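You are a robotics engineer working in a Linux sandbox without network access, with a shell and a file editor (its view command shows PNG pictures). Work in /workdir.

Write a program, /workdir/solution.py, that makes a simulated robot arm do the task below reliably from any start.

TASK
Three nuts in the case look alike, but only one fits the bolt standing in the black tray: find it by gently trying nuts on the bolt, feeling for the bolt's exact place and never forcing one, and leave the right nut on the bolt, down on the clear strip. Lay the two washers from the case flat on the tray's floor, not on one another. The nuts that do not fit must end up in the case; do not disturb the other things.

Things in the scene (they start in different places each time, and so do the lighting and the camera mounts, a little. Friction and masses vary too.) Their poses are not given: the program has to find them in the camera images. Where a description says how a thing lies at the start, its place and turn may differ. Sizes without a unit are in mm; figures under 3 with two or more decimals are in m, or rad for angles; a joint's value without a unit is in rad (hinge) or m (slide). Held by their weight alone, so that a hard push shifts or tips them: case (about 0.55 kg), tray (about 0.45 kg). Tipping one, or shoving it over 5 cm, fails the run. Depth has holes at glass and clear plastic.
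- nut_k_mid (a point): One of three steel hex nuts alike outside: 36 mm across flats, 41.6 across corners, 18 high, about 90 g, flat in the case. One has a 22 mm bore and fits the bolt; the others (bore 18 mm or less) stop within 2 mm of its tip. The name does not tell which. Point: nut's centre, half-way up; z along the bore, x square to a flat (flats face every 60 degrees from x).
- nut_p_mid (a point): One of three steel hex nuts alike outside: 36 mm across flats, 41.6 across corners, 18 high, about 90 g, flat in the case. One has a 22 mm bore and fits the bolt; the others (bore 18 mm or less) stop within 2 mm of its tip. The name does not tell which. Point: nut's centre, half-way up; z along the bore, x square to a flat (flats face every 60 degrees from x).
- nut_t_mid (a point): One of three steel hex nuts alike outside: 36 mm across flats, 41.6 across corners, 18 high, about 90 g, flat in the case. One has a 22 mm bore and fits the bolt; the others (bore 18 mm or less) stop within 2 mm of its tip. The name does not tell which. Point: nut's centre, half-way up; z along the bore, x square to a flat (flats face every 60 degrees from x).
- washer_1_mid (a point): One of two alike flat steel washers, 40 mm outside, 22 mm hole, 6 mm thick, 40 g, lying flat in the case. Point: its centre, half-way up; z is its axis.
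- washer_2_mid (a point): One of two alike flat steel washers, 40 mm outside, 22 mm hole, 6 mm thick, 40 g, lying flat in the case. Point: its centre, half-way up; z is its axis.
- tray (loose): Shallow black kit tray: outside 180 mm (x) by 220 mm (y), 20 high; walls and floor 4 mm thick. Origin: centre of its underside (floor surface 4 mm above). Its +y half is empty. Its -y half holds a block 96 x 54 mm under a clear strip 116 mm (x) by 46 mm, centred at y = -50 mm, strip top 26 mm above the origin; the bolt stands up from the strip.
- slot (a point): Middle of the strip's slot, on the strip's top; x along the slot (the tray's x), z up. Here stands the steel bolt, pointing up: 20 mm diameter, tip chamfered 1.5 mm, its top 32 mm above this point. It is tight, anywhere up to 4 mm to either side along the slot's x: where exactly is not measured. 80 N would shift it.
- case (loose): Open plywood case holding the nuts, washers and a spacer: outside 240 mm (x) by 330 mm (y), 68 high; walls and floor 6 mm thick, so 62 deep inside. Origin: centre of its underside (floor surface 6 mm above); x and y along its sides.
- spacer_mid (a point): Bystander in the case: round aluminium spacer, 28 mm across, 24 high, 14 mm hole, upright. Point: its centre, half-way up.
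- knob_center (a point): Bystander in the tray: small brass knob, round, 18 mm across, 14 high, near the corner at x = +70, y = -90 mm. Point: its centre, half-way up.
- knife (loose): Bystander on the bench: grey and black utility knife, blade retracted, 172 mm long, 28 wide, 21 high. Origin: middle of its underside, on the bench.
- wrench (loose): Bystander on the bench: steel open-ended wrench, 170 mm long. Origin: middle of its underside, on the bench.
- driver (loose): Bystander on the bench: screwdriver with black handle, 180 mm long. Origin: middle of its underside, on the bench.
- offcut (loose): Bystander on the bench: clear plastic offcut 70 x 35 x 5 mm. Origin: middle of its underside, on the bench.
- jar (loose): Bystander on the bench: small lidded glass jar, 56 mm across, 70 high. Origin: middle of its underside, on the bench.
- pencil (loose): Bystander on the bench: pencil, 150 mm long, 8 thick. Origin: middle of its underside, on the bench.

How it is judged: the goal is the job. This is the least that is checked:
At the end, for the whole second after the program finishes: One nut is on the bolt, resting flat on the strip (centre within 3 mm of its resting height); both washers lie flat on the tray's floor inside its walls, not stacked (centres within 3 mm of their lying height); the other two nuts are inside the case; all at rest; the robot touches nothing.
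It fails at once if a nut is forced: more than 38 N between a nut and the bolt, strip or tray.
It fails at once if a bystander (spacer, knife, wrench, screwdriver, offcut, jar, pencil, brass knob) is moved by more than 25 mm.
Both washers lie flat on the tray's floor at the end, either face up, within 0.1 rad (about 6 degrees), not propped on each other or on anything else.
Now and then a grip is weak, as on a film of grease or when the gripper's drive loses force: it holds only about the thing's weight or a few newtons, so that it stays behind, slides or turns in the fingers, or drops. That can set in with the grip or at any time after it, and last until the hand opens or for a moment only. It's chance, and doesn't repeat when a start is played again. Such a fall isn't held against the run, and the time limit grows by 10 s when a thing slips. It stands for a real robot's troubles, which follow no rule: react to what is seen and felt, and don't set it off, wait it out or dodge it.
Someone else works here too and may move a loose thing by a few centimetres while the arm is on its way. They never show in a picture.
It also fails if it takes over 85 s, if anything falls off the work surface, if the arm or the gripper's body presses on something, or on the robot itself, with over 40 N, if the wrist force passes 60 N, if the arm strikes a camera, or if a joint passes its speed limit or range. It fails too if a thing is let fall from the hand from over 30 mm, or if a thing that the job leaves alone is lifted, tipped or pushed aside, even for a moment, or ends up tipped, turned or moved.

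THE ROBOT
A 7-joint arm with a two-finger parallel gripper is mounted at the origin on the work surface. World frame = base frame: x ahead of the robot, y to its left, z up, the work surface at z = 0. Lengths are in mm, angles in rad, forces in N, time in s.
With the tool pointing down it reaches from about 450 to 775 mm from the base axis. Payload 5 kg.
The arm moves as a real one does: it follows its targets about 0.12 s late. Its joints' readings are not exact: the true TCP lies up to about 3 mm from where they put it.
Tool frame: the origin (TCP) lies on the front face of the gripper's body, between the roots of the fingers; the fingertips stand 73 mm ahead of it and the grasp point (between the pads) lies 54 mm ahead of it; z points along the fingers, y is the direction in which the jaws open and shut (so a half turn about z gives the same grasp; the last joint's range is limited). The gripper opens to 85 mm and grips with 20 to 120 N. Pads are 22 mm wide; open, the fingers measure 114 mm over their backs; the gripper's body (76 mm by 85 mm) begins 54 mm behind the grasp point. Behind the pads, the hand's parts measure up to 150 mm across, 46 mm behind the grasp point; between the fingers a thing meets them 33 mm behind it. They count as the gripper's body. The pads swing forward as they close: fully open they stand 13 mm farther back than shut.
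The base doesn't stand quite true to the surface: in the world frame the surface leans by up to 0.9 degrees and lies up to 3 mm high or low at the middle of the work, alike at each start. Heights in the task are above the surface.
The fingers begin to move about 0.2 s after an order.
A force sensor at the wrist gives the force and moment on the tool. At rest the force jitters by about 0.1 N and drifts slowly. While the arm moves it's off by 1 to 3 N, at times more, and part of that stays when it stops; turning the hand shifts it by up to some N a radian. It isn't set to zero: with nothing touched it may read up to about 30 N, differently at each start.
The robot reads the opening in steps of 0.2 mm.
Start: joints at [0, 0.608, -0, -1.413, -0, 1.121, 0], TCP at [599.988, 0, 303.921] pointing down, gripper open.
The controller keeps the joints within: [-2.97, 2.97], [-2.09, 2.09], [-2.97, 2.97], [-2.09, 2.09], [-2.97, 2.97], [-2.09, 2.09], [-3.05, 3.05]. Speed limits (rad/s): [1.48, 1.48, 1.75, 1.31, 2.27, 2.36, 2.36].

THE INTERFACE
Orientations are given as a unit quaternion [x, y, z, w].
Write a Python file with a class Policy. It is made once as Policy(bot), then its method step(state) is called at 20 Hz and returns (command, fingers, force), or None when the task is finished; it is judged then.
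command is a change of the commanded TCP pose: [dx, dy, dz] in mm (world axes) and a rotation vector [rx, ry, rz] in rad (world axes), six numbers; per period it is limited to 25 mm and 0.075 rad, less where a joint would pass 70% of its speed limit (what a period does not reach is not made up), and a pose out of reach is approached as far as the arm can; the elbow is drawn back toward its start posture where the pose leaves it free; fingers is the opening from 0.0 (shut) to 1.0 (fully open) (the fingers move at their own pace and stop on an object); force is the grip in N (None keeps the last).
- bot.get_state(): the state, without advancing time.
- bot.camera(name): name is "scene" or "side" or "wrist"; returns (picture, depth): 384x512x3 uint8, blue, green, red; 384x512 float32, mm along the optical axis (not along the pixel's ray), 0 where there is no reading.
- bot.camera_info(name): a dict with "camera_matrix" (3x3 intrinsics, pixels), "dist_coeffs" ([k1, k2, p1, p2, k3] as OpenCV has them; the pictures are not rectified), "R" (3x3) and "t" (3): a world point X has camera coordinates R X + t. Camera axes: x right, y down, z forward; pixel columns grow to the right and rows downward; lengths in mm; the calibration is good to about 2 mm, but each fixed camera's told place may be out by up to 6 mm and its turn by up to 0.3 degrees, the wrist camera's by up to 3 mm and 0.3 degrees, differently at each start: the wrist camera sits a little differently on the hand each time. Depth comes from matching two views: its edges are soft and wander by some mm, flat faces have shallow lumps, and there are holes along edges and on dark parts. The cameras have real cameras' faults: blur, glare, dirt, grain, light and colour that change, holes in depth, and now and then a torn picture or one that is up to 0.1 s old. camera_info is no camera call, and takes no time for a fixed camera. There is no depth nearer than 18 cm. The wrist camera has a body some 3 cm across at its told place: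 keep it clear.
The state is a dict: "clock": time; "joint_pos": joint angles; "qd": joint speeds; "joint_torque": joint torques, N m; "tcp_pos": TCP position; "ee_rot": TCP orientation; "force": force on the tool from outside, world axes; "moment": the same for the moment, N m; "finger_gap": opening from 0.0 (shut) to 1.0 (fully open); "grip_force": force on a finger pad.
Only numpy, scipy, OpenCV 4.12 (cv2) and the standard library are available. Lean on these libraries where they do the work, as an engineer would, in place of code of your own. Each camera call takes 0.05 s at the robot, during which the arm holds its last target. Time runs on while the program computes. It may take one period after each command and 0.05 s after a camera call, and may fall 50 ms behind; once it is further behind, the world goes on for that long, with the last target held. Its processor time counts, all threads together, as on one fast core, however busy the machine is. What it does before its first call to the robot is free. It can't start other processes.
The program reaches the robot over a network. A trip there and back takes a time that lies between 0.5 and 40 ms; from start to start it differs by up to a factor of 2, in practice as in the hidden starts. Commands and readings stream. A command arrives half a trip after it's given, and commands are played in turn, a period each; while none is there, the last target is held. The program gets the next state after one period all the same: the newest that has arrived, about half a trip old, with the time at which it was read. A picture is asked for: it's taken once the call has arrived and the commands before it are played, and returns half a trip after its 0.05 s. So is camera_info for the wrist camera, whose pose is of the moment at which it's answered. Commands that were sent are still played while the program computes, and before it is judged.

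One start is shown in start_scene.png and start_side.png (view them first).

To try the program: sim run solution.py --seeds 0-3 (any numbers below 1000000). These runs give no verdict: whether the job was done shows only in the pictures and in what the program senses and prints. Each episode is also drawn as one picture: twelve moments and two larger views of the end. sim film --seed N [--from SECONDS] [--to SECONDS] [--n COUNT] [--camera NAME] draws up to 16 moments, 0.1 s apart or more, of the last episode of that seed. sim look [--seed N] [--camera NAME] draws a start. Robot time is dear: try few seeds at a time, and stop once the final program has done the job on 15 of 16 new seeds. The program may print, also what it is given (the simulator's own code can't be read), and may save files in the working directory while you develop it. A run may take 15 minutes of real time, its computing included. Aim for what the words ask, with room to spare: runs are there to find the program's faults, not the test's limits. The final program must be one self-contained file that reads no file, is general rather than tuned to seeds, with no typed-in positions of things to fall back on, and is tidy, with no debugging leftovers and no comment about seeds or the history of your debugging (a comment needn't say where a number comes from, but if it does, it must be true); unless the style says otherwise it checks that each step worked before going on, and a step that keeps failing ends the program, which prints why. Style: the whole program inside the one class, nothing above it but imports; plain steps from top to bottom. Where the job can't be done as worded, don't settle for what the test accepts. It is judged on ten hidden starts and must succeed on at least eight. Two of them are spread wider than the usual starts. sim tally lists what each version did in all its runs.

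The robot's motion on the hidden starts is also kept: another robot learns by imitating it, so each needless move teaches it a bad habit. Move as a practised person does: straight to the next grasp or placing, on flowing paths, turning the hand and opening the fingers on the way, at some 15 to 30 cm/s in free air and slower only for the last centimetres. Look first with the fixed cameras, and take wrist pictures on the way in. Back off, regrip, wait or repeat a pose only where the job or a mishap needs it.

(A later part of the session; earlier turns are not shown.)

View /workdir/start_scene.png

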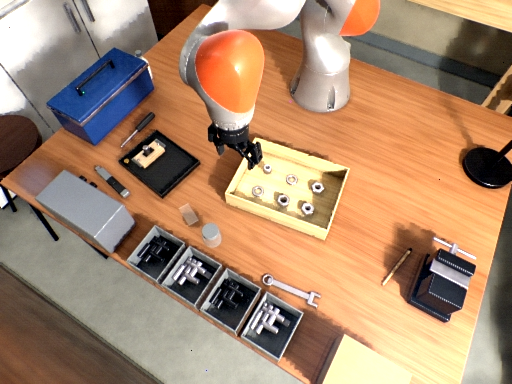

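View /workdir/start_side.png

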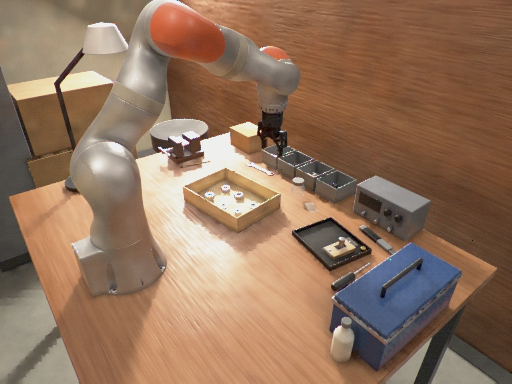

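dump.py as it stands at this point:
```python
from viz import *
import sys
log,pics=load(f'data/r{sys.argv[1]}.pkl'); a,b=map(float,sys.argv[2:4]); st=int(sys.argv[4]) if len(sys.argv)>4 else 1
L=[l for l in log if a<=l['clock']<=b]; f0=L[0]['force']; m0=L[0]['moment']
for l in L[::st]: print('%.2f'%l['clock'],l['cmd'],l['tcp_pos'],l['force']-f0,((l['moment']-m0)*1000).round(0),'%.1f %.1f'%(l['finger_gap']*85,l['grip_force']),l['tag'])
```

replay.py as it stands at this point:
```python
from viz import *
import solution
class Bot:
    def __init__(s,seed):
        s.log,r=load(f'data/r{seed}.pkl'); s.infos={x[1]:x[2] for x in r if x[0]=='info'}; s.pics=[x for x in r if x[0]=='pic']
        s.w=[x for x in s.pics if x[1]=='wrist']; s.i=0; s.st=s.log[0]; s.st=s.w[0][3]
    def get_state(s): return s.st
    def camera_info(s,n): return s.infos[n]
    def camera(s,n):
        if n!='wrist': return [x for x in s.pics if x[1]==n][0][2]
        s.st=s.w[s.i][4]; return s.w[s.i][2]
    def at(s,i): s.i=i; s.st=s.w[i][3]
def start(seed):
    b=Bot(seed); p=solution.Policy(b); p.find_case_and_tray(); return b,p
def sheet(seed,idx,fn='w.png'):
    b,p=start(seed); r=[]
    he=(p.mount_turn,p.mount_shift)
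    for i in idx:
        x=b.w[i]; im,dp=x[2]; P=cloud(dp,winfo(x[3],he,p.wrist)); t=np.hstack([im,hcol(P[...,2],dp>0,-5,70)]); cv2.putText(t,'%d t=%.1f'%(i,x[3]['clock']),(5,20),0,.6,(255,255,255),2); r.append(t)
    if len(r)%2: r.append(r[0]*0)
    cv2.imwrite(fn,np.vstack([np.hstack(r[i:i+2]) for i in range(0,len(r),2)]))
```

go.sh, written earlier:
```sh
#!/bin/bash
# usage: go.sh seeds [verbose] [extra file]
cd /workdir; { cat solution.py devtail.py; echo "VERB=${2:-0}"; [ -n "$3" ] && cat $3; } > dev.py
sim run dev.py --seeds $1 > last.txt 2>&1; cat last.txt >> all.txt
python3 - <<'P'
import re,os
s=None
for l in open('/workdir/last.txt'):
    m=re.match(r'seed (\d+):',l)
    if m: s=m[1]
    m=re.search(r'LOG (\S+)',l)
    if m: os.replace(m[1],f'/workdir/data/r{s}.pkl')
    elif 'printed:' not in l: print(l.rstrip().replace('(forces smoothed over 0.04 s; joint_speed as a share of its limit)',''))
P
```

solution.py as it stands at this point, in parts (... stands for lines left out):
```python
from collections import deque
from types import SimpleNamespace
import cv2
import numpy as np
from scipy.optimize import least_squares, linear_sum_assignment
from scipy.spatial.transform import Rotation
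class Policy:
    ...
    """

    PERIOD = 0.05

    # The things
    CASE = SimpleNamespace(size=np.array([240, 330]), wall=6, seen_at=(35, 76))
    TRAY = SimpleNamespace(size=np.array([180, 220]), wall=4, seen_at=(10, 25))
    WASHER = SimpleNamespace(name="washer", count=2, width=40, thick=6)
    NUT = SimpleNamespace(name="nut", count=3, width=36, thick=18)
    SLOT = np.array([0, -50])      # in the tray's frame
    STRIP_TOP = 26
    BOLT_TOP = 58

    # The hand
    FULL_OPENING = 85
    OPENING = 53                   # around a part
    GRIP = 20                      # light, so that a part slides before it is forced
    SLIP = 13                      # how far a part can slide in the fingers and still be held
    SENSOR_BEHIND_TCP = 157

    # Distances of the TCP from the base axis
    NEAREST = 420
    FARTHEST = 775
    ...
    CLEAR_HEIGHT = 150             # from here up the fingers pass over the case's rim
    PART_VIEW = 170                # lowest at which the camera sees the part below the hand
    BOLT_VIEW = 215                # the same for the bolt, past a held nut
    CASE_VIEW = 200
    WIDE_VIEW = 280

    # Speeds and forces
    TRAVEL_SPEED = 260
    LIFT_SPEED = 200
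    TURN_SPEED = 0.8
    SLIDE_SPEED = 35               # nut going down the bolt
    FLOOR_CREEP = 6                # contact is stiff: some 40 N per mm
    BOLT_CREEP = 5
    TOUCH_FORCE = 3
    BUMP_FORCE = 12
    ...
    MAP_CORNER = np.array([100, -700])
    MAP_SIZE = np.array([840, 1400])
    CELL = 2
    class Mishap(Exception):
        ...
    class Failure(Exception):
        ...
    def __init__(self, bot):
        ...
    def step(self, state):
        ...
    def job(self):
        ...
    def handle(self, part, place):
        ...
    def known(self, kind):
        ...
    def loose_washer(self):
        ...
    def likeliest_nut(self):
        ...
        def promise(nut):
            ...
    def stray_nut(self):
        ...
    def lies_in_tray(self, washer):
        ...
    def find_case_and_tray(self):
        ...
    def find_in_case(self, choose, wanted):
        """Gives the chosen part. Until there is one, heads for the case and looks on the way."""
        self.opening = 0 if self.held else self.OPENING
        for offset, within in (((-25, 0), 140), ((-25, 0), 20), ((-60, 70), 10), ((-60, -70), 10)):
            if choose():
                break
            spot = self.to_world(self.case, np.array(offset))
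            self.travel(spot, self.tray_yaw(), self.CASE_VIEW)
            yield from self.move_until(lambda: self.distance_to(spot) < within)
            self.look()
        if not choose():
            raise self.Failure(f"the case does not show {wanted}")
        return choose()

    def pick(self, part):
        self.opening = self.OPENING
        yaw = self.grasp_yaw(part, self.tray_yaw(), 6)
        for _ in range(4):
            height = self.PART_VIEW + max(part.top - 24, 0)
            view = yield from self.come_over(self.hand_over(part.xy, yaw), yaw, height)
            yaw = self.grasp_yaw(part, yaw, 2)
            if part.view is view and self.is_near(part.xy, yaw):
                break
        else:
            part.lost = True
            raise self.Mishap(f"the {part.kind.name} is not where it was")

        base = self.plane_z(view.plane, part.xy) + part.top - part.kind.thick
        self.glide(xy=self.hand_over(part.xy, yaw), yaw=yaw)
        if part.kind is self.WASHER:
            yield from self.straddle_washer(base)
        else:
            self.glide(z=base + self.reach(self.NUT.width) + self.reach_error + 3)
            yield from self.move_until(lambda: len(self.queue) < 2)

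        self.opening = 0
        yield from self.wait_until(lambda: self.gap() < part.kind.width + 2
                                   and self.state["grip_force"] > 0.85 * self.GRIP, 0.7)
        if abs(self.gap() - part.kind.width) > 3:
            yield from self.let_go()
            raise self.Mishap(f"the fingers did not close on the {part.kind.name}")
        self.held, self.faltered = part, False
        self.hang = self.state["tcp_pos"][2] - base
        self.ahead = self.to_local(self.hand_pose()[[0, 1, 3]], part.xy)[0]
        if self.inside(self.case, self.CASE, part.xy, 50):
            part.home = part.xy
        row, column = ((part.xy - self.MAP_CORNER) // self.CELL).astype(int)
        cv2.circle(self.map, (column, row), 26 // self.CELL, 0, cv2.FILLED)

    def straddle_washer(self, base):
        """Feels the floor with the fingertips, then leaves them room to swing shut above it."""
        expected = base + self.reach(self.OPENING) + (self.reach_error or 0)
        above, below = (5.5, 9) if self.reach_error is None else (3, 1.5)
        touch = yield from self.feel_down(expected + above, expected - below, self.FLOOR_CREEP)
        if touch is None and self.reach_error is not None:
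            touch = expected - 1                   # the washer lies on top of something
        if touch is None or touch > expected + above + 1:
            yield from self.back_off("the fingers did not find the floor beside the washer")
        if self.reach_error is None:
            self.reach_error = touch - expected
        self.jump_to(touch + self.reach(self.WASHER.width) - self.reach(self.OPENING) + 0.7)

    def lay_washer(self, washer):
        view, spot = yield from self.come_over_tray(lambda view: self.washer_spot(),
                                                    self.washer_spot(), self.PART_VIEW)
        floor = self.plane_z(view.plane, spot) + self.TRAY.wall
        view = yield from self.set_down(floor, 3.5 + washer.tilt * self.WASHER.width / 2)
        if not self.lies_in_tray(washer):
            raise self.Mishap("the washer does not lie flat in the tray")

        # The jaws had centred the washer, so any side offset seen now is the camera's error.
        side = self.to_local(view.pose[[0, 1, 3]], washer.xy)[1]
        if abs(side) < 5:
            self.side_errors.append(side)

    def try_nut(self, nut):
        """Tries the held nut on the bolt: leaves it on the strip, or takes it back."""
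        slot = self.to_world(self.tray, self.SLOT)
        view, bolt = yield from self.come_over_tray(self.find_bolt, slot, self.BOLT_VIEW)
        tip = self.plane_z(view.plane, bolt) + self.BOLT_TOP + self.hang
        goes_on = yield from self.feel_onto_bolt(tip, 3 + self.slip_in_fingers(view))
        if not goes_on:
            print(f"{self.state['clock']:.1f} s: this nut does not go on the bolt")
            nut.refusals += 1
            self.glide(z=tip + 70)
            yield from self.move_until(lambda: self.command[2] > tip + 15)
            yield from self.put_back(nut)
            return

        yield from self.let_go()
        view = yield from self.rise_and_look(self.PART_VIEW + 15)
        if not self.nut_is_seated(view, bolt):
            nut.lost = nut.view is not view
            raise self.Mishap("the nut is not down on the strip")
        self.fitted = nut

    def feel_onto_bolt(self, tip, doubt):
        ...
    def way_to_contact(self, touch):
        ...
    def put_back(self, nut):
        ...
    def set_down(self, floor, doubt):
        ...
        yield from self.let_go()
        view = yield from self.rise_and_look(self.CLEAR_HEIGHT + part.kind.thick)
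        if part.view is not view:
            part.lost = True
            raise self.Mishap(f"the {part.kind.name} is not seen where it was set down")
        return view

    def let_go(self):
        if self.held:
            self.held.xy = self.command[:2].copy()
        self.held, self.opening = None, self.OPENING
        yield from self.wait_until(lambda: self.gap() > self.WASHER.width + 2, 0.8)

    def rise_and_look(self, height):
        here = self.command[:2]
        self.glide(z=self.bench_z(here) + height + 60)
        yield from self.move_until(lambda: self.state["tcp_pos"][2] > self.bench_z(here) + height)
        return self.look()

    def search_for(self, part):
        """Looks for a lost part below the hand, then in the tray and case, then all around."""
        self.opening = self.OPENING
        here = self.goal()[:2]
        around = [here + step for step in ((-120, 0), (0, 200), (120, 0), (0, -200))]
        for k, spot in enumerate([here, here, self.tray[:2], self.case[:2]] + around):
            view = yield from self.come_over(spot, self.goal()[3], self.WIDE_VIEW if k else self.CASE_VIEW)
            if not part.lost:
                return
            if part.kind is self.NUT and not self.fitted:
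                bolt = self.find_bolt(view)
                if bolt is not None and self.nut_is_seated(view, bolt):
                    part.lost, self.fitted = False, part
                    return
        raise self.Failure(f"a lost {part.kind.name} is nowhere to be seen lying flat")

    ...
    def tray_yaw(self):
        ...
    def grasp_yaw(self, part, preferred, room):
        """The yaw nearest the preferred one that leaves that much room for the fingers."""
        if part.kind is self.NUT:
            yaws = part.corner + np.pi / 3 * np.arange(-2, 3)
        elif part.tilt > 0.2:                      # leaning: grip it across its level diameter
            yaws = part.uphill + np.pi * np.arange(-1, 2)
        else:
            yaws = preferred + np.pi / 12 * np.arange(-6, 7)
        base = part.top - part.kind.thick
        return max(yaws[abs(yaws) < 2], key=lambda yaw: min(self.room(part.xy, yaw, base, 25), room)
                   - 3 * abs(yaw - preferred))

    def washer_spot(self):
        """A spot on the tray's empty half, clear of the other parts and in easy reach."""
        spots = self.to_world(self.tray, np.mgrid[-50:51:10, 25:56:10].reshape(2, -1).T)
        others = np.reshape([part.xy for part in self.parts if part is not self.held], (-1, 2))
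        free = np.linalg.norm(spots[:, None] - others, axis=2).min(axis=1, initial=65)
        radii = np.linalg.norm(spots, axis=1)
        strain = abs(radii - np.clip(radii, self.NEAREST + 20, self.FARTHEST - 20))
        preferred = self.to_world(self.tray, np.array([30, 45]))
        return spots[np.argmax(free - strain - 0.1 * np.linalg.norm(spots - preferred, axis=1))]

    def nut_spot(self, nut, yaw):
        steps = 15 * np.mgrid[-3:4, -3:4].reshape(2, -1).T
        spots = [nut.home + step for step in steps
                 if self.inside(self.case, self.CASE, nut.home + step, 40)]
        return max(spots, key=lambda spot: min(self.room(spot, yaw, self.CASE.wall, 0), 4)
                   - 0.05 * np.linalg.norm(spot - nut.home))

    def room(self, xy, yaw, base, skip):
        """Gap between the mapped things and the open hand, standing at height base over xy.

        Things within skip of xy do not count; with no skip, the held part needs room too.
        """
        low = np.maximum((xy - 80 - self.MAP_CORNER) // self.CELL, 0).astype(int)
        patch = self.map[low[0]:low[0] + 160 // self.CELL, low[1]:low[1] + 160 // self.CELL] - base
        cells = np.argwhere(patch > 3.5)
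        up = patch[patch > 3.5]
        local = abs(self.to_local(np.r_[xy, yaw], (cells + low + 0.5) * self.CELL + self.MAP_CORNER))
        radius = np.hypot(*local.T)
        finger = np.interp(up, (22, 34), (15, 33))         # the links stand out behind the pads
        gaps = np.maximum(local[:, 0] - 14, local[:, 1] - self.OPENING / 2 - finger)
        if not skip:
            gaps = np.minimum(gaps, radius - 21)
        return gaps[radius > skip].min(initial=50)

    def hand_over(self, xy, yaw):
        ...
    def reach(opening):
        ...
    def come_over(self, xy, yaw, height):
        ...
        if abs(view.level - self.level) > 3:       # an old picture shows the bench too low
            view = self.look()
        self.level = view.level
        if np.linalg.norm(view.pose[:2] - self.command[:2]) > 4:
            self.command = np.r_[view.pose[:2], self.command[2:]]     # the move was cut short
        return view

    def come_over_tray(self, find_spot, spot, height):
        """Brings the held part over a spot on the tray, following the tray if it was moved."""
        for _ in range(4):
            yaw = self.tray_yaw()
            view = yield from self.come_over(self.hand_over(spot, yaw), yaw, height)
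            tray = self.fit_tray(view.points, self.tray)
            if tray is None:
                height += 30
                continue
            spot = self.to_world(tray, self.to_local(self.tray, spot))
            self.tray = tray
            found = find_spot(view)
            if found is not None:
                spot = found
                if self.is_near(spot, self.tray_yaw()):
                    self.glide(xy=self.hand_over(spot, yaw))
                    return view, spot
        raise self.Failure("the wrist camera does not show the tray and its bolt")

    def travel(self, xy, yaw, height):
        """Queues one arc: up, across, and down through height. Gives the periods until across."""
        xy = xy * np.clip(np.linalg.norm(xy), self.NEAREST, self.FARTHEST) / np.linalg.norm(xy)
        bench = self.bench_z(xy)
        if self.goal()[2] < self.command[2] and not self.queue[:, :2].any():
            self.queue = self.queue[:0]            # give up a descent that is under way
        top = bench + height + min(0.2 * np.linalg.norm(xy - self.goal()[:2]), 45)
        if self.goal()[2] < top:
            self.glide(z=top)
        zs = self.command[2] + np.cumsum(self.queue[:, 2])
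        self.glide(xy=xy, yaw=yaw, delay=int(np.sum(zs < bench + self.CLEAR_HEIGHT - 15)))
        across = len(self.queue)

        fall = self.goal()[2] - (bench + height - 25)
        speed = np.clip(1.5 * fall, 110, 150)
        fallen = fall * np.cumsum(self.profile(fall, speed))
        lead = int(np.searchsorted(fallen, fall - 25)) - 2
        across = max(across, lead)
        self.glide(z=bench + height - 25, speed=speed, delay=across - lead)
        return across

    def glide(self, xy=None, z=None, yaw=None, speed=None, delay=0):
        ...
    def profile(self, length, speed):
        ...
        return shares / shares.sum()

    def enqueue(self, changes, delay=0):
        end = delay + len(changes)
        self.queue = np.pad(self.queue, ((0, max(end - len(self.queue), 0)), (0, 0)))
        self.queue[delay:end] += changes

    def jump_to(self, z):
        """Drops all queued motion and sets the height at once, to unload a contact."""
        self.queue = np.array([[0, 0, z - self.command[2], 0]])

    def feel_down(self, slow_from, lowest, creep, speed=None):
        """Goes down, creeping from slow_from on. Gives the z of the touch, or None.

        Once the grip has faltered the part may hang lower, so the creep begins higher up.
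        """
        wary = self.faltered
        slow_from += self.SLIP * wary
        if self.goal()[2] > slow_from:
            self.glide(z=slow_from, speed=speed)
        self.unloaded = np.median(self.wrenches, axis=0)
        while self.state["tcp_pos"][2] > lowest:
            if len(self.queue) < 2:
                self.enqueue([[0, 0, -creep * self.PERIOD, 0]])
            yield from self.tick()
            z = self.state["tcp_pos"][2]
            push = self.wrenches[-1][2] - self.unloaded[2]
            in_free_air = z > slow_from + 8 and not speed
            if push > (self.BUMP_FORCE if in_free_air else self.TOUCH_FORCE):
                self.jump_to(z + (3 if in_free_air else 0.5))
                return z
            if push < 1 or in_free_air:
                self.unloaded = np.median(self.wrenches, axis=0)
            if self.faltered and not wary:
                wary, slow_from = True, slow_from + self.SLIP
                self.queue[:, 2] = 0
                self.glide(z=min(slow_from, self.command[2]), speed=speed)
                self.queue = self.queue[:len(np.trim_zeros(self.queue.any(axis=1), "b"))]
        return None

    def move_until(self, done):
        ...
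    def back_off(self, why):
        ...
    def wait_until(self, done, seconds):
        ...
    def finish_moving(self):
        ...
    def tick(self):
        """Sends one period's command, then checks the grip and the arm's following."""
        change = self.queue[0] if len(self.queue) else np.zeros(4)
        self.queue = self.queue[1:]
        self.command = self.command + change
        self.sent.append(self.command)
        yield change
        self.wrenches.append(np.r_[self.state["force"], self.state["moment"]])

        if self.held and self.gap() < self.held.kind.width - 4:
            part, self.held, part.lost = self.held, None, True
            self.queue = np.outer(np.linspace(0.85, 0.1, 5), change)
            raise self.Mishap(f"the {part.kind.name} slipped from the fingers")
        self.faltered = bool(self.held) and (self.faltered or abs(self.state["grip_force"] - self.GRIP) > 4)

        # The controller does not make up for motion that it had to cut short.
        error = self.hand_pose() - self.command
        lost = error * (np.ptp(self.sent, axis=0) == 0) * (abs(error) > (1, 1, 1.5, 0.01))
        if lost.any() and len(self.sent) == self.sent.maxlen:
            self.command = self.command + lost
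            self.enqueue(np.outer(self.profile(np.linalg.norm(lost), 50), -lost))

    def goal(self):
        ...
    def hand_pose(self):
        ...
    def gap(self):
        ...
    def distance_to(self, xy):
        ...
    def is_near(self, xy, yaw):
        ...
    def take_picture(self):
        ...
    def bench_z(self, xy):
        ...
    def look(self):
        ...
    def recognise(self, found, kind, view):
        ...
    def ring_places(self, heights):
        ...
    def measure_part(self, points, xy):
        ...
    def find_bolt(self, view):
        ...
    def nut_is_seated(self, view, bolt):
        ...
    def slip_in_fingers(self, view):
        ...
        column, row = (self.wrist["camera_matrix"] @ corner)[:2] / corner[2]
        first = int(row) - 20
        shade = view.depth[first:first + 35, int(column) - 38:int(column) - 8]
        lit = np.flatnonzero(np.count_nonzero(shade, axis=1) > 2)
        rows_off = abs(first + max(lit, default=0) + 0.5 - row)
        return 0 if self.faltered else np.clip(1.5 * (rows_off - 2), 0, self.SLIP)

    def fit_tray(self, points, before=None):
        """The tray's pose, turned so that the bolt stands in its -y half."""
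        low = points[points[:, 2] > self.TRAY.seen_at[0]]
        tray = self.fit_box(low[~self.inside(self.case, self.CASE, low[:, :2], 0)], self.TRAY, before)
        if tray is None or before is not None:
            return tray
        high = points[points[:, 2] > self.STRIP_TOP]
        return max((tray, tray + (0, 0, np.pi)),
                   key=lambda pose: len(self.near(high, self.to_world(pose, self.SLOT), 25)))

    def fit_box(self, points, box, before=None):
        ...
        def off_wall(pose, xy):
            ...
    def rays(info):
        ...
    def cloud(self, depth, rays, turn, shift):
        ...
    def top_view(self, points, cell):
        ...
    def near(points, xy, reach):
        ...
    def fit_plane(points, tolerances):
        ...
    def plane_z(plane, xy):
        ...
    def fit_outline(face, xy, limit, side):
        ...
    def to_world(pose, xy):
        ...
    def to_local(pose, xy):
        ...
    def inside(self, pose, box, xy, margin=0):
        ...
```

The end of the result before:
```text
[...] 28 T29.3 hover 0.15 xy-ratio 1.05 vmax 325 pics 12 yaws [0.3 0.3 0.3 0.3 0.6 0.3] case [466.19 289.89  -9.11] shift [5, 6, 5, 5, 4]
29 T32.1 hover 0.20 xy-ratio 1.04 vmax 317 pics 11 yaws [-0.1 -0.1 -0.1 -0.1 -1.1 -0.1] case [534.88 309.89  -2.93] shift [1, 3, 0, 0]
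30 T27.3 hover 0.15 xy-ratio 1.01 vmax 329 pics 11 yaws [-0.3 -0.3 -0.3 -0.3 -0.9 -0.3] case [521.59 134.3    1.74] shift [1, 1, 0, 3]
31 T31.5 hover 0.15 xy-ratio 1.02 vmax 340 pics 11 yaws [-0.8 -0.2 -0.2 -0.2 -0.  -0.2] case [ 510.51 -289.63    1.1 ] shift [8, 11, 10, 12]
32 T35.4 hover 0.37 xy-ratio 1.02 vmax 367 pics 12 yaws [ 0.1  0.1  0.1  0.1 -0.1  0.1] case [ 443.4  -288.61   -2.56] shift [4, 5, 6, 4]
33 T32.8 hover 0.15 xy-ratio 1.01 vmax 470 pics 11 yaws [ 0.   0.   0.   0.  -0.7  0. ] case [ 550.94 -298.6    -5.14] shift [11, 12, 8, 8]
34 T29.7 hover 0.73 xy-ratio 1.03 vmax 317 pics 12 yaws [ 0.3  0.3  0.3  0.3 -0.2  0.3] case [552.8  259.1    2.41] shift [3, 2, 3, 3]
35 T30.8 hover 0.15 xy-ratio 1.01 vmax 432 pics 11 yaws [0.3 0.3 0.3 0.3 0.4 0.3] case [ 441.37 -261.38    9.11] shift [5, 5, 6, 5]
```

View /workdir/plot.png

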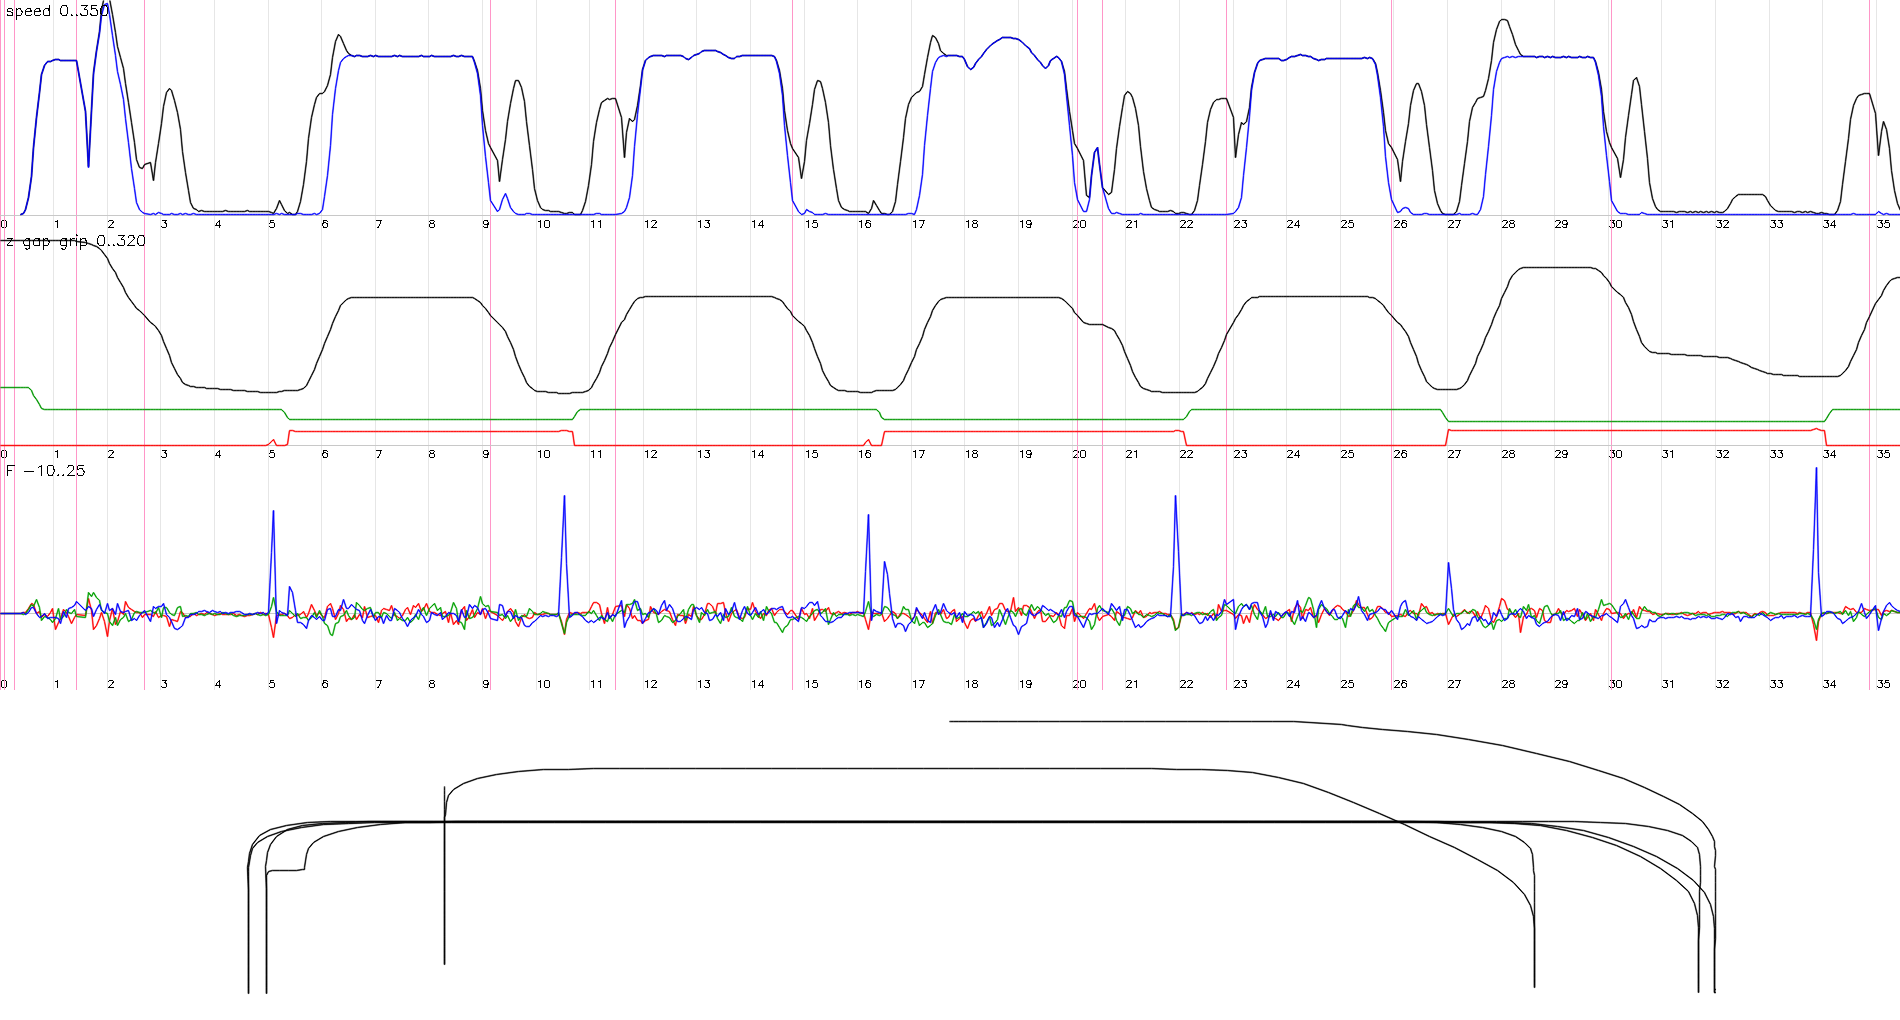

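```bash
cd /workdir; python3 - <<'E'
s=open('solution.py').read()
def rep(a,b,n=1):
    global s
    assert s.count(a)==n,(s.count(a),a); s=s.replace(a,b)
def between(a,b,new):
    global s
    i=s.index(a); j=s.index(b,i); s=s[:i]+new+s[j:]
rep("width=40, thick=6)","width=40, thick=6, opening=52)")
rep("width=36, thick=18)","width=36, thick=18, opening=48)")
rep("    OPENING = 53                   # around a part\n","")
rep("TRAVEL_SPEED = 260","TRAVEL_SPEED = 250")
rep("LIFT_SPEED = 200","LIFT_SPEED = 190")
rep("        self.opening = 0 if self.held else self.OPENING\n","")
rep('''        self.opening = self.OPENING
        yaw = self.grasp_yaw(part, self.tray_yaw(), 6)''','''        self.opening = part.kind.opening
        yaw = self.grasp_yaw(part, self.tray_yaw(), 4.5)''')
rep("self.grasp_yaw(part, yaw, 2)","self.grasp_yaw(part, yaw, 1.5)")
rep("self.reach(self.OPENING)","self.reach(self.WASHER.opening)",2)
between("    def let_go(","    def rise_and_look(",'''    def let_go(self, part):
        self.held, self.opening = None, part.kind.opening
        part.xy = self.command[:2]
        yield from self.wait_until(lambda: self.gap() > part.kind.width + 3, 0.8)

''')
rep('''            yield from self.let_go()
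            raise''','''            yield from self.let_go(part)
            raise''')
rep('''        yield from self.let_go()
        view = yield from self.rise_and_look(self.PART''','''        yield from self.let_go(nut)
        view = yield from self.rise_and_look(self.PART''')
rep("self.let_go()","self.let_go(part)")
rep('''        self.opening = self.OPENING
        here''','''        self.opening = part.kind.opening
        here''')
rep("self.room(part.xy, yaw, base, 25)","self.room(part, part.xy, yaw, base)")
rep("self.room(spot, yaw, self.CASE.wall, 0)","self.room(nut, spot, yaw, self.CASE.wall)")
between("    def room(","        low = np",'''    def room(self, part, xy, yaw, base):
        """Least gap to the mapped things when the hand takes or leaves a part at xy."""
''')
rep("local[:, 1] - self.OPENING / 2","local[:, 1] - part.kind.opening / 2")
rep('''        if not skip:
            gaps = np.minimum(gaps, radius - 21)
        return gaps[radius > skip].min(initial=50)
''','''        if self.held:
            return np.minimum(gaps, radius - 21).min(initial=50)
        return gaps[radius > 25].min(initial=50)           # the part itself is not in the way
''')
rep('''        view, spot = yield from self.come_over_tray(lambda view: self.washer_spot(),
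                                                    self.washer_spot(), self.PART_VIEW)
''','''        planned = self.washer_spot(np.array([35, 45]), 65)
        view, spot = yield from self.come_over_tray(
            planned, self.PART_VIEW, lambda view: self.to_world(self.tray, self.washer_spot(planned, 52)))
''')
between("    def washer_spot(","    def nut_spot(",'''    def washer_spot(self, preferred, distance):
        """A spot on the tray's empty half, in its frame: in reach, that far from other parts."""
        spots = np.mgrid[-45:46:10, 25:56:10].reshape(2, -1).T
        places = self.to_world(self.tray, spots)
        others = np.reshape([part.xy for part in self.parts if part is not self.held], (-1, 2))
        free = np.linalg.norm(places[:, None] - others, axis=2).min(axis=1, initial=distance)
        radii = np.linalg.norm(places, axis=1)
        strain = abs(radii - np.clip(radii, self.NEAREST + 15, self.FARTHEST - 15))
        return spots[np.argmax(free - strain - 0.3 * np.linalg.norm(spots - preferred, axis=1))]

''')
rep('''        slot = self.to_world(self.tray, self.SLOT)
        view, bolt = yield from self.come_over_tray(self.find_bolt, slot, self.BOLT_VIEW)
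''','''        view, bolt = yield from self.come_over_tray(self.SLOT, self.BOLT_VIEW, self.find_bolt)
''')
between("    def come_over_tray(","    def travel(",'''    def come_over_tray(self, spot, height, find_place):
        """Brings the held part over a spot in the tray's frame, following a tray that moved.

        find_place(view) gives the exact place from the picture taken there, or None.
        """
        for _ in range(4):
            yaw = self.tray_yaw()
            view = yield from self.come_over(self.hand_over(self.to_world(self.tray, spot), yaw), yaw, height)
            place = find_place(view) if self.follow_tray(view) else None
            if place is None:
                height += 30
            elif self.is_near(place, self.tray_yaw()):
                self.glide(xy=self.hand_over(place, yaw))
                return view, place
            else:
                spot = self.to_local(self.tray, place)
        raise self.Failure("the wrist camera does not show the tray and its bolt")

''')
rep('''    def fit_tray(''','''    def follow_tray(self, view):
        """Updates the tray's pose, and the places of the parts in it that are out of sight."""
        tray = self.fit_tray(view.points, self.tray)
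        if tray is None:
            return False
        for part in self.parts:
            if part.view is not view and self.inside(self.tray, self.TRAY, part.xy):
                part.xy = self.to_world(tray, self.to_local(self.tray, part.xy))
        self.tray = tray
        return True

    def fit_tray(''')
rep('''        if self.goal()[2] < self.command[2] and not self.queue[:, :2].any():
            self.queue = self.queue[:0]            # give up a descent that is under way
''','''        self.ease_off()
''')
rep('''    def jump_to(''','''    def ease_off(self):
        """Lets all queued motion die away, except for a rise."""
        rise = np.maximum(self.queue[:, 2], 0) if self.goal()[2] > self.command[2] else 0
        self.queue = self.queue * np.interp(range(len(self.queue)), (0, 7), (0.9, 0))[:, None]
        if np.any(rise):
            self.queue[:, 2] = rise
        self.trim_queue()

    def trim_queue(self):
        self.queue = self.queue[:len(np.trim_zeros(self.queue.any(axis=1), "b"))]

    def jump_to(''')
rep('''                self.queue = self.queue[:len(np.trim_zeros(self.queue.any(axis=1), "b"))]
''','''                self.trim_queue()
''')
rep("            self.queue = np.outer(np.linspace(0.85, 0.1, 5), change)\n","            self.ease_off()\n")
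open('solution.py','w').write(s)
E
cat > inj_move.py <<'E'
_Q=Policy
class Policy(_Q):
    # test: what the program remembers is made wrong, as if things had been moved
    _r=np.random.default_rng()
    def _shift(s,pose,box):
        a=s._r.uniform(0,6.28); new=pose+np.r_[s._r.uniform(25,45)*np.array([np.cos(a),np.sin(a)]),s._r.uniform(-.15,.15)]
        for p in s.parts:
            if s.inside(pose,box,p.xy): p.xy=s.to_world(new,s.to_local(pose,p.xy))
        s.say('INJECT',(new-pose).round(2)); return new
    def pick(s,p):
        old=s.case; s._shift(s.case,s.CASE)
        yield from super().pick(p)
        for q in s.parts:
            if hasattr(q,'_true') and q.view is not p.view: q.xy=q._true
    def look(s):
        v=super().look()
        for q in s.parts:
            if q.view is v: q._true=q.xy
        return v
    def come_over_tray(s,*a):
        s.tray=s._shift(s.tray,s.TRAY)
        return (yield from super().come_over_tray(*a))
E
cat > inj_drop.py <<'E'
_Q=Policy
class Policy(_Q):
    # test: the part falls on the way
    _r=np.random.default_rng(); _n=0; _done=False; _when=None
    def step(s,st):
        r=super().step(st)
        if r is None: return r
        if s._when is None: s._when=(s._r.choice(['washer','nut']),s._r.integers(14,55))
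        if s.held and not s._done and s.held.kind.name==s._when[0]:
            s._n+=1
            if s._n>s._when[1]:
                if s.gap()>s.held.kind.width+1: s._done=True; s.say('INJECT drop',s._when,st['tcp_pos'].round())
                return r[0],(s.held.kind.width+5)/85,r[2]
        return r
E
./go.sh 40-42 0 inj_move.py | grep -v drawn; ./go.sh 43-44 0 inj_drop.py
```

```text
seed 40: ran (41.49 s, 0.12 s of it while the program computed)
  peaks : {'wrist_N': 16.64, 'joint_speed': 0.47}
    0.30 INJECT [36.92 11.92  0.1 ]
    3.5 s: the washer is not where it was
    5.22 MOVED [('washer', array([ -53., -188.]))] tcp [ 545. -183.  280.    0.]
    5.22 INJECT [-37.72   0.86  -0.12]
    6.12 MOVED [('washer', array([50.,  3.])), ('washer', array([29.,  6.]))] tcp [ 485. -204.  188.    0.]
    8.53 INJECT [ 30.36 -18.49  -0.05]
    11.55 TRAY [552.63 267.22  -0.16] [521.47572621 281.31210784  -0.09937494]
    14.53 INJECT [-30.76  15.84  -0.13]
    17.83 MOVED [('washer', array([ 41., -13.]))] tcp [ 450. -359.  187.   -0.]
    20.29 INJECT [-19.66 -22.4   -0.03]
    23.90 MOVED [('washer', array([18., 24.]))] tcp [480. 284. 189.  -0.]
    23.90 TRAY [501.96 258.88  -0.12] [521.8593343  282.6703384   -0.10534198]
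    29.04 INJECT [ 21.18 -14.19  -0.11]
    30.30 MOVED [('nut', array([-15.,   5.]))] tcp [ 417. -366.  193.   -1.]
    31.25 try [21.9 22.1] [18.9, 16.9, 22.0] side [2.33 2.24] reach 0.9 ahead -0.0
    31.25 INJECT [-26.44   2.09   0.01]
    34.61 MOVED [('washer', array([26., -2.])), ('washer', array([26., -3.]))] tcp [491. 232. 234.  -0.]
    34.61 TRAY [495.67 284.25  -0.09] [521.26728314 282.30239695  -0.10138684]
    39.68 seated True nut-bolt [0.24 0.18]
    Done: the nut is down on the strip and both washers lie in the tray.
seed 41: ran (44.73 s, 0.13 s of it while the program computed)
  peaks : {'wrist_N': 21.8, 'joint_speed': 0.43}
    0.33 INJECT [-2.88 35.16  0.07]
    2.59 MOVED [('nut', array([  2., -33.]))] tcp [574. 196. 191.   1.]
    4.1 s: the washer is not where it was
    4.79 MOVED [('washer', array([ -3., -34.]))] tcp [574. 196. 204.   1.]
    4.79 INJECT [27.12 -5.93  0.04]
    6.96 MOVED [('washer', array([-28.,   1.])), ('washer', array([-20.,   2.]))] tcp [602. 159. 187.   0.]
    7.47 MOVED [('nut', array([-24.,   1.]))] tcp [575. 159. 179.   0.]
    10.18 INJECT [-14.83 -22.96  -0.01]
    12.54 TRAY [ 428.25 -197.35    0.04] [ 447.26435526 -177.68598724    0.08266281]
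    15.71 INJECT [ 19.37 -30.72  -0.1 ]
    17.98 MOVED [('nut', array([-18.,  34.])), ('nut', array([-15.,  23.]))] tcp [578. 294. 188.  -1.]
    19.5 s: the washer is not where it was
    21.18 MOVED [('washer', array([-27.,  32.]))] tcp [578. 295. 284.  -1.]
    21.18 INJECT [-36.84 -15.07   0.11]
    22.70 MOVED [('nut', array([38., 13.])), ('washer', array([48., 16.])), ('nut', array([36., 23.])), ('nut', array([27., 22.]))] tcp [504. 315. 191.   0.]
    25.17 INJECT [24.16 36.23 -0.03]
    28.03 MOVED [('washer', array([-25., -35.]))] tcp [ 446. -117.  192.    0.]
    28.03 TRAY [ 471.53 -141.61    0.05] [ 447.53359067 -177.64484658    0.07982663]
    31.30 INJECT [-27.67  20.17   0.04]
    33.16 MOVED [('nut', array([ 26., -25.])), ('nut', array([ 25., -21.])), ('nut', array([ 22., -21.]))] tcp [463. 171. 190.  -1.]
    34.73 try [21.7 21.5 21.4 21.6 22.4 23.  21.6 21.6 22.3 22.4] [17.1, 18.2, 21.7] side [0.01 0.15] reach -3.8 ahead 0.0
    34.73 INJECT [38.24 -8.25 -0.02]
    37.24 MOVED [('washer', array([18., 30.]))] tcp [ 488. -235.  237.    0.]
    37.24 TRAY [ 485.61 -185.19    0.06] [ 445.5317567  -178.08118637    0.07585274]
    42.92 seated True nut-bolt [-1.11 -0.06]
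    Done: the nut is down on the strip and both washers lie in the tray.
seed 42: ran (35.54 s, 0.15 s of it while the program computed)
  peaks : {'wrist_N': 17.72, 'joint_speed': 0.41}
    0.33 INJECT [ -5.36 -41.22   0.08]
    2.74 MOVED [('washer', array([-5., 45.])), ('washer', array([-4., 38.])), ('nut', array([ 3., 45.])), ('nut', array([ 4., 39.]))] tcp [620.  90. 191.   1.]
    5.66 INJECT [-32.34  18.96   0.11]
    8.18 TRAY [ 504.76 -183.06    0.3 ] [ 537.2145698  -201.42851623    0.21544739]
    11.31 INJECT [-11.49 -35.67   0.07]
    13.47 MOVED [('washer', array([ 4., 39.]))] tcp [525.  85. 189.   2.]
    14.08 MOVED [('nut', array([11., 40.])), ('nut', array([12., 34.]))] tcp [529. 123. 179.   2.]
    15.83 INJECT [-11.73 -42.81  -0.11]
    18.59 MOVED [('washer', array([ 5., 47.]))] tcp [ 498. -223.  191.    0.]
    18.59 TRAY [ 525.39 -244.58    0.11] [ 536.18627311 -200.94911218    0.20799906]
    21.76 INJECT [ 37.75 -21.    -0.08]
    23.92 MOVED [('nut', array([-34.,  24.]))] tcp [650. 197. 187.   0.]
    25.53 try [21.7 21.8 21.9 22.2 22.1 22. ] [16.8, 21.9] side [1.39 1.52] reach -1.6 ahead -0.1
    25.53 INJECT [-29.62  33.32  -0.03]
    28.35 MOVED [('washer', array([ 28., -35.])), ('washer', array([ 28., -33.]))] tcp [ 517. -218.  235.    0.]
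    28.35 TRAY [ 506.95 -168.03    0.18] [ 536.09340544 -201.58341043    0.21088697]
    33.73 seated True nut-bolt [-0.01  0.21]
    Done: the nut is down on the strip and both washers lie in the tray.
3 run
seed 43: ran (45.18 s, 0.15 s of it while the program computed)
  peaks : {'wrist_N': 15.52, 'joint_speed': 0.45}
    4.3 s: the washer slipped from the fingers
    8.18 INJECT drop ('washer', 16) [532. 158. 154.]
    8.5 s: the washer slipped from the fingers
    10.07 MOVED [('washer', array([-1., -7.]))] tcp [557.  16. 282.  -0.]
    13.5 s: the washer slipped from the fingers
    35.04 try [21.  21.8 22.5] [21.8, 16.8, 18.3] side [-0.01 -0.11] reach -1.6 ahead 0.0
    43.37 seated True nut-bolt [-0.95  0.26]
    Done: the nut is down on the strip and both washers lie in the tray.
seed 44: ran (31.27 s, 0.15 s of it while the program computed)
  peaks : {'wrist_N': 18.12, 'joint_speed': 0.33}
    6.95 INJECT drop ('washer', 51) [ 475. -246.  154.]
    7.3 s: the washer slipped from the fingers
    8.41 MOVED [('washer', array([ -91., -361.]))] tcp [ 475. -246.  205.   -0.]
    21.14 try [22.3 22.3 22.4] [22.3, 17.3, 18.3] side [2.17] reach -3.9 ahead -0.0
    29.46 seated True nut-bolt [-0.31  0.15]
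    Done: the nut is down on the strip and both washers lie in the tray.
seed 43 drawn, picture: /workdir/pics/film_60_43.png
seed 44 drawn, picture: /workdir/pics/film_60_44.png
2 run
```

```bash
cd /workdir; python3 dump.py 43 11.8 13.7 | cut -c1-170; python3 - <<'E'
from replay import *
b,p=start(43); print([(i,round(x[3]['clock'],1)) for i,x in enumerate(b.w)])
sheet(43,[4,5,6,7,8,9])
E
```

View /workdir/w.png

```text
11.82 [530.62 156.07  83.74  -0.69] [530.68 156.05 104.91] [0. 0. 0.] [0. 0. 0.] 52.0 0.0 pick/straddle_washer/feel_down/feel_down
11.88 [530.62 156.07  81.33  -0.69] [530.64 156.05  97.43] [ 0.45  1.05 -1.47] [-17.  -9.  15.] 52.0 0.0 pick/straddle_washer/feel_down/feel_down
11.93 [530.62 156.07  80.33  -0.69] [530.57 156.03  91.08] [ 0.02  0.9  -1.78] [ 6. -2. 28.] 52.0 0.0 pick/straddle_washer/feel_down/feel_down
11.97 [530.62 156.07  79.81  -0.69] [530.56 156.06  86.39] [ 0.42  0.58 -1.91] [  2. -20.   4.] 52.0 0.0 pick/straddle_washer/feel_down/feel_down
12.03 [530.62 156.07  79.51  -0.69] [530.48 156.02  83.15] [ 0.48  0.89 -2.06] [-16.  -8.   4.] 52.0 0.0 pick/straddle_washer/feel_down/feel_down
12.07 [530.62 156.07  79.21  -0.69] [530.49 156.01  81.33] [ 1.13  0.6  -0.45] [-15.   1.  17.] 52.0 0.0 pick/straddle_washer/feel_down/feel_down
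12.12 [530.62 156.07  78.91  -0.69] [530.52 156.02  80.32] [ 1.09  0.46 -0.32] [13. -0. 11.] 52.0 0.0 pick/straddle_washer/feel_down/feel_down
12.18 [530.62 156.07  78.61  -0.69] [530.54 156.03  79.73] [1.36 0.3  0.25] [1. 8. 8.] 52.0 0.0 pick/straddle_washer/feel_down/feel_down
12.22 [530.62 156.07  78.31  -0.69] [530.6  156.02  79.37] [1.03 0.52 0.58] [ 6. 17.  7.] 52.0 0.0 pick/straddle_washer/feel_down/feel_down
12.28 [530.62 156.07  78.01  -0.69] [530.6  156.04  79.04] [1.28 0.59 0.44] [-2.  5. 15.] 52.0 0.0 pick/straddle_washer/feel_down/feel_down
12.32 [530.62 156.07  77.71  -0.69] [530.61 156.04  78.72] [1.17 0.42 0.45] [-22.   1.  -6.] 52.0 0.0 pick/straddle_washer/feel_down/feel_down
12.38 [530.62 156.07  77.41  -0.69] [530.64 156.03  78.42] [1.15 0.47 0.47] [-1.  5. 31.] 52.0 0.0 pick/straddle_washer/feel_down/feel_down
12.43 [530.62 156.07  77.11  -0.69] [530.62 156.05  78.13] [1.28 0.94 0.63] [-9.  3. 11.] 52.0 0.0 pick/straddle_washer/feel_down/feel_down
12.47 [530.62 156.07  76.81  -0.69] [530.62 156.02  77.81] [1.12 0.61 0.43] [-8.  7. 11.] 52.0 0.0 pick/straddle_washer/feel_down/feel_down
12.53 [530.62 156.07  76.51  -0.69] [530.63 156.05  77.52] [1.2  0.67 0.5 ] [-3. 14. 19.] 52.0 0.0 pick/straddle_washer/feel_down/feel_down
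12.57 [530.62 156.07  76.21  -0.69] [530.62 156.07  77.21] [1.04 0.68 0.48] [-2. -7. 25.] 52.0 0.0 pick/straddle_washer/feel_down/feel_down
12.62 [530.62 156.07  75.91  -0.69] [530.58 156.08  76.9 ] [1.   0.37 0.26] [-15.   3.  21.] 52.0 0.0 pick/straddle_washer/feel_down/feel_down
12.68 [530.62 156.07  75.61  -0.69] [530.6  156.04  76.6 ] [1.   0.48 0.07] [ 7.  6. 12.] 52.0 0.0 pick/straddle_washer/feel_down/feel_down
12.72 [530.62 156.07  75.31  -0.69] [530.61 156.04  76.31] [0.84 0.41 0.19] [-18.   0.   6.] 52.0 0.0 pick/straddle_washer/feel_down/feel_down
12.78 [530.62 156.07  78.67  -0.69] [530.61 156.04  76.02] [0.18 0.19 6.71] [-226.  288.   15.] 52.0 3.4 pick/wait_until
12.82 [530.62 156.07  78.67  -0.69] [530.64 156.05  75.89] [-1.69 -0.11 16.48] [-528.  908.  -25.] 52.0 8.3 pick/wait_until
12.88 [530.62 156.07  78.67  -0.69] [530.6  156.03  76.39] [ 0.46  0.62 -0.78] [-0. 25. 11.] 52.0 0.0 pick/wait_until
12.93 [530.62 156.07  78.67  -0.69] [530.62 156.06  77.53] [1.12 0.83 1.15] [-9. -3. 15.] 52.0 0.0 pick/wait_until
12.97 [530.62 156.07  78.67  -0.69] [530.65 156.02  78.2 ] [1.22 0.74 0.49] [-14.  13.  24.] 52.0 0.0 pick/wait_until
13.03 [530.62 156.07  78.67  -0.69] [530.66 156.05  78.5 ] [1.28 0.68 0.18] [-15. -10.  -1.] 47.3 0.0 pick/wait_until
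13.07 [530.62 156.07  78.67  -0.69] [530.63 156.07  78.62] [1.08 0.58 0.2 ] [-4. -2.  8.] 40.1 0.0 pick/wait_until
13.12 [530.62 156.07  78.91  -0.69] [530.69 156.04  78.77] [-0.47 -0.16  7.72] [-93. 395.   7.] 38.0 19.2 lay_washer/come_over_tray/come_over/move_until
13.18 [530.62 156.07  80.    -0.69] [530.68 156.04  78.79] [-0.05  0.01  6.51] [-82. 294.  12.] 38.0 19.3 lay_washer/come_over_tray/come_over/move_until
13.22 [530.62 156.07  82.65  -0.69] [530.65 156.08  78.83] [0.48 0.11 3.99] [-70. 126.   3.] 38.0 19.6 lay_washer/come_over_tray/come_over/move_until
13.28 [530.62 156.07  87.3   -0.69] [530.61 156.04  79.1 ] [ 0.96  0.67 -0.81] [12. -0. 23.] 37.9 20.1 lay_washer/come_over_tray/come_over/move_until
13.32 [530.62 156.07  93.96  -0.69] [530.54 156.04  80.14] [ 1.07  1.15 -1.  ] [-14.  21.   2.] 37.7 22.5 lay_washer/come_over_tray/come_over/move_until
13.38 [530.62 156.07 102.17  -0.69] [530.47 155.99  82.47] [ 1.15  0.84 -0.84] [-25.  -3.  26.] 38.6 4.9 lay_washer/come_over_tray/come_over/move_until
13.43 [530.62 156.07 111.23  -0.69] [530.47 156.03  86.56] [ 1.09  0.95 -1.52] [ 6. 18. 38.] 38.8 0.9 lay_washer/come_over_tray/come_over/move_until
13.47 [530.62 156.07 120.54  -0.69] [530.48 155.99  92.37] [ 1.02  0.36 -0.86] [ 2. -9. 18.] 35.5 0.0 search_for/come_over/move_until
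13.53 [530.62 156.07 129.84  -0.69] [530.53 156.02  99.79] [ 0.16  0.3  -1.09] [-7. -3. 22.] 27.5 0.0 search_for/come_over/move_until
13.57 [530.79 155.11 139.15  -0.68] [530.6  156.05 108.2 ] [ 0.76  0.52 -0.5 ] [-5.  4. 20.] 19.5 0.0 search_for/come_over/move_until
13.62 [531.16 153.07 148.45  -0.68] [530.67 156.1  117.17] [0.15 0.05 1.18] [ 5. -6. 16.] 11.6 0.0 search_for/come_over/move_until
13.68 [531.4  151.73 157.76  -0.68] [530.74 155.86 126.35] [ 0.14 -0.52  1.6 ] [13. 26.  8.] 3.5 0.0 search_for/come_over/move_until
[(0, 0.3), (1, 1.5), (2, 5.1), (3, 5.6), (4, 9.0), (5, 10.0), (6, 11.2), (7, 14.3), (8, 14.8), (9, 19.0), (10, 21.7), (11, 24.1), (12, 28.6), (13, 31.2), (14, 33.9), (15, 38.5), (16, 43.3)]
```

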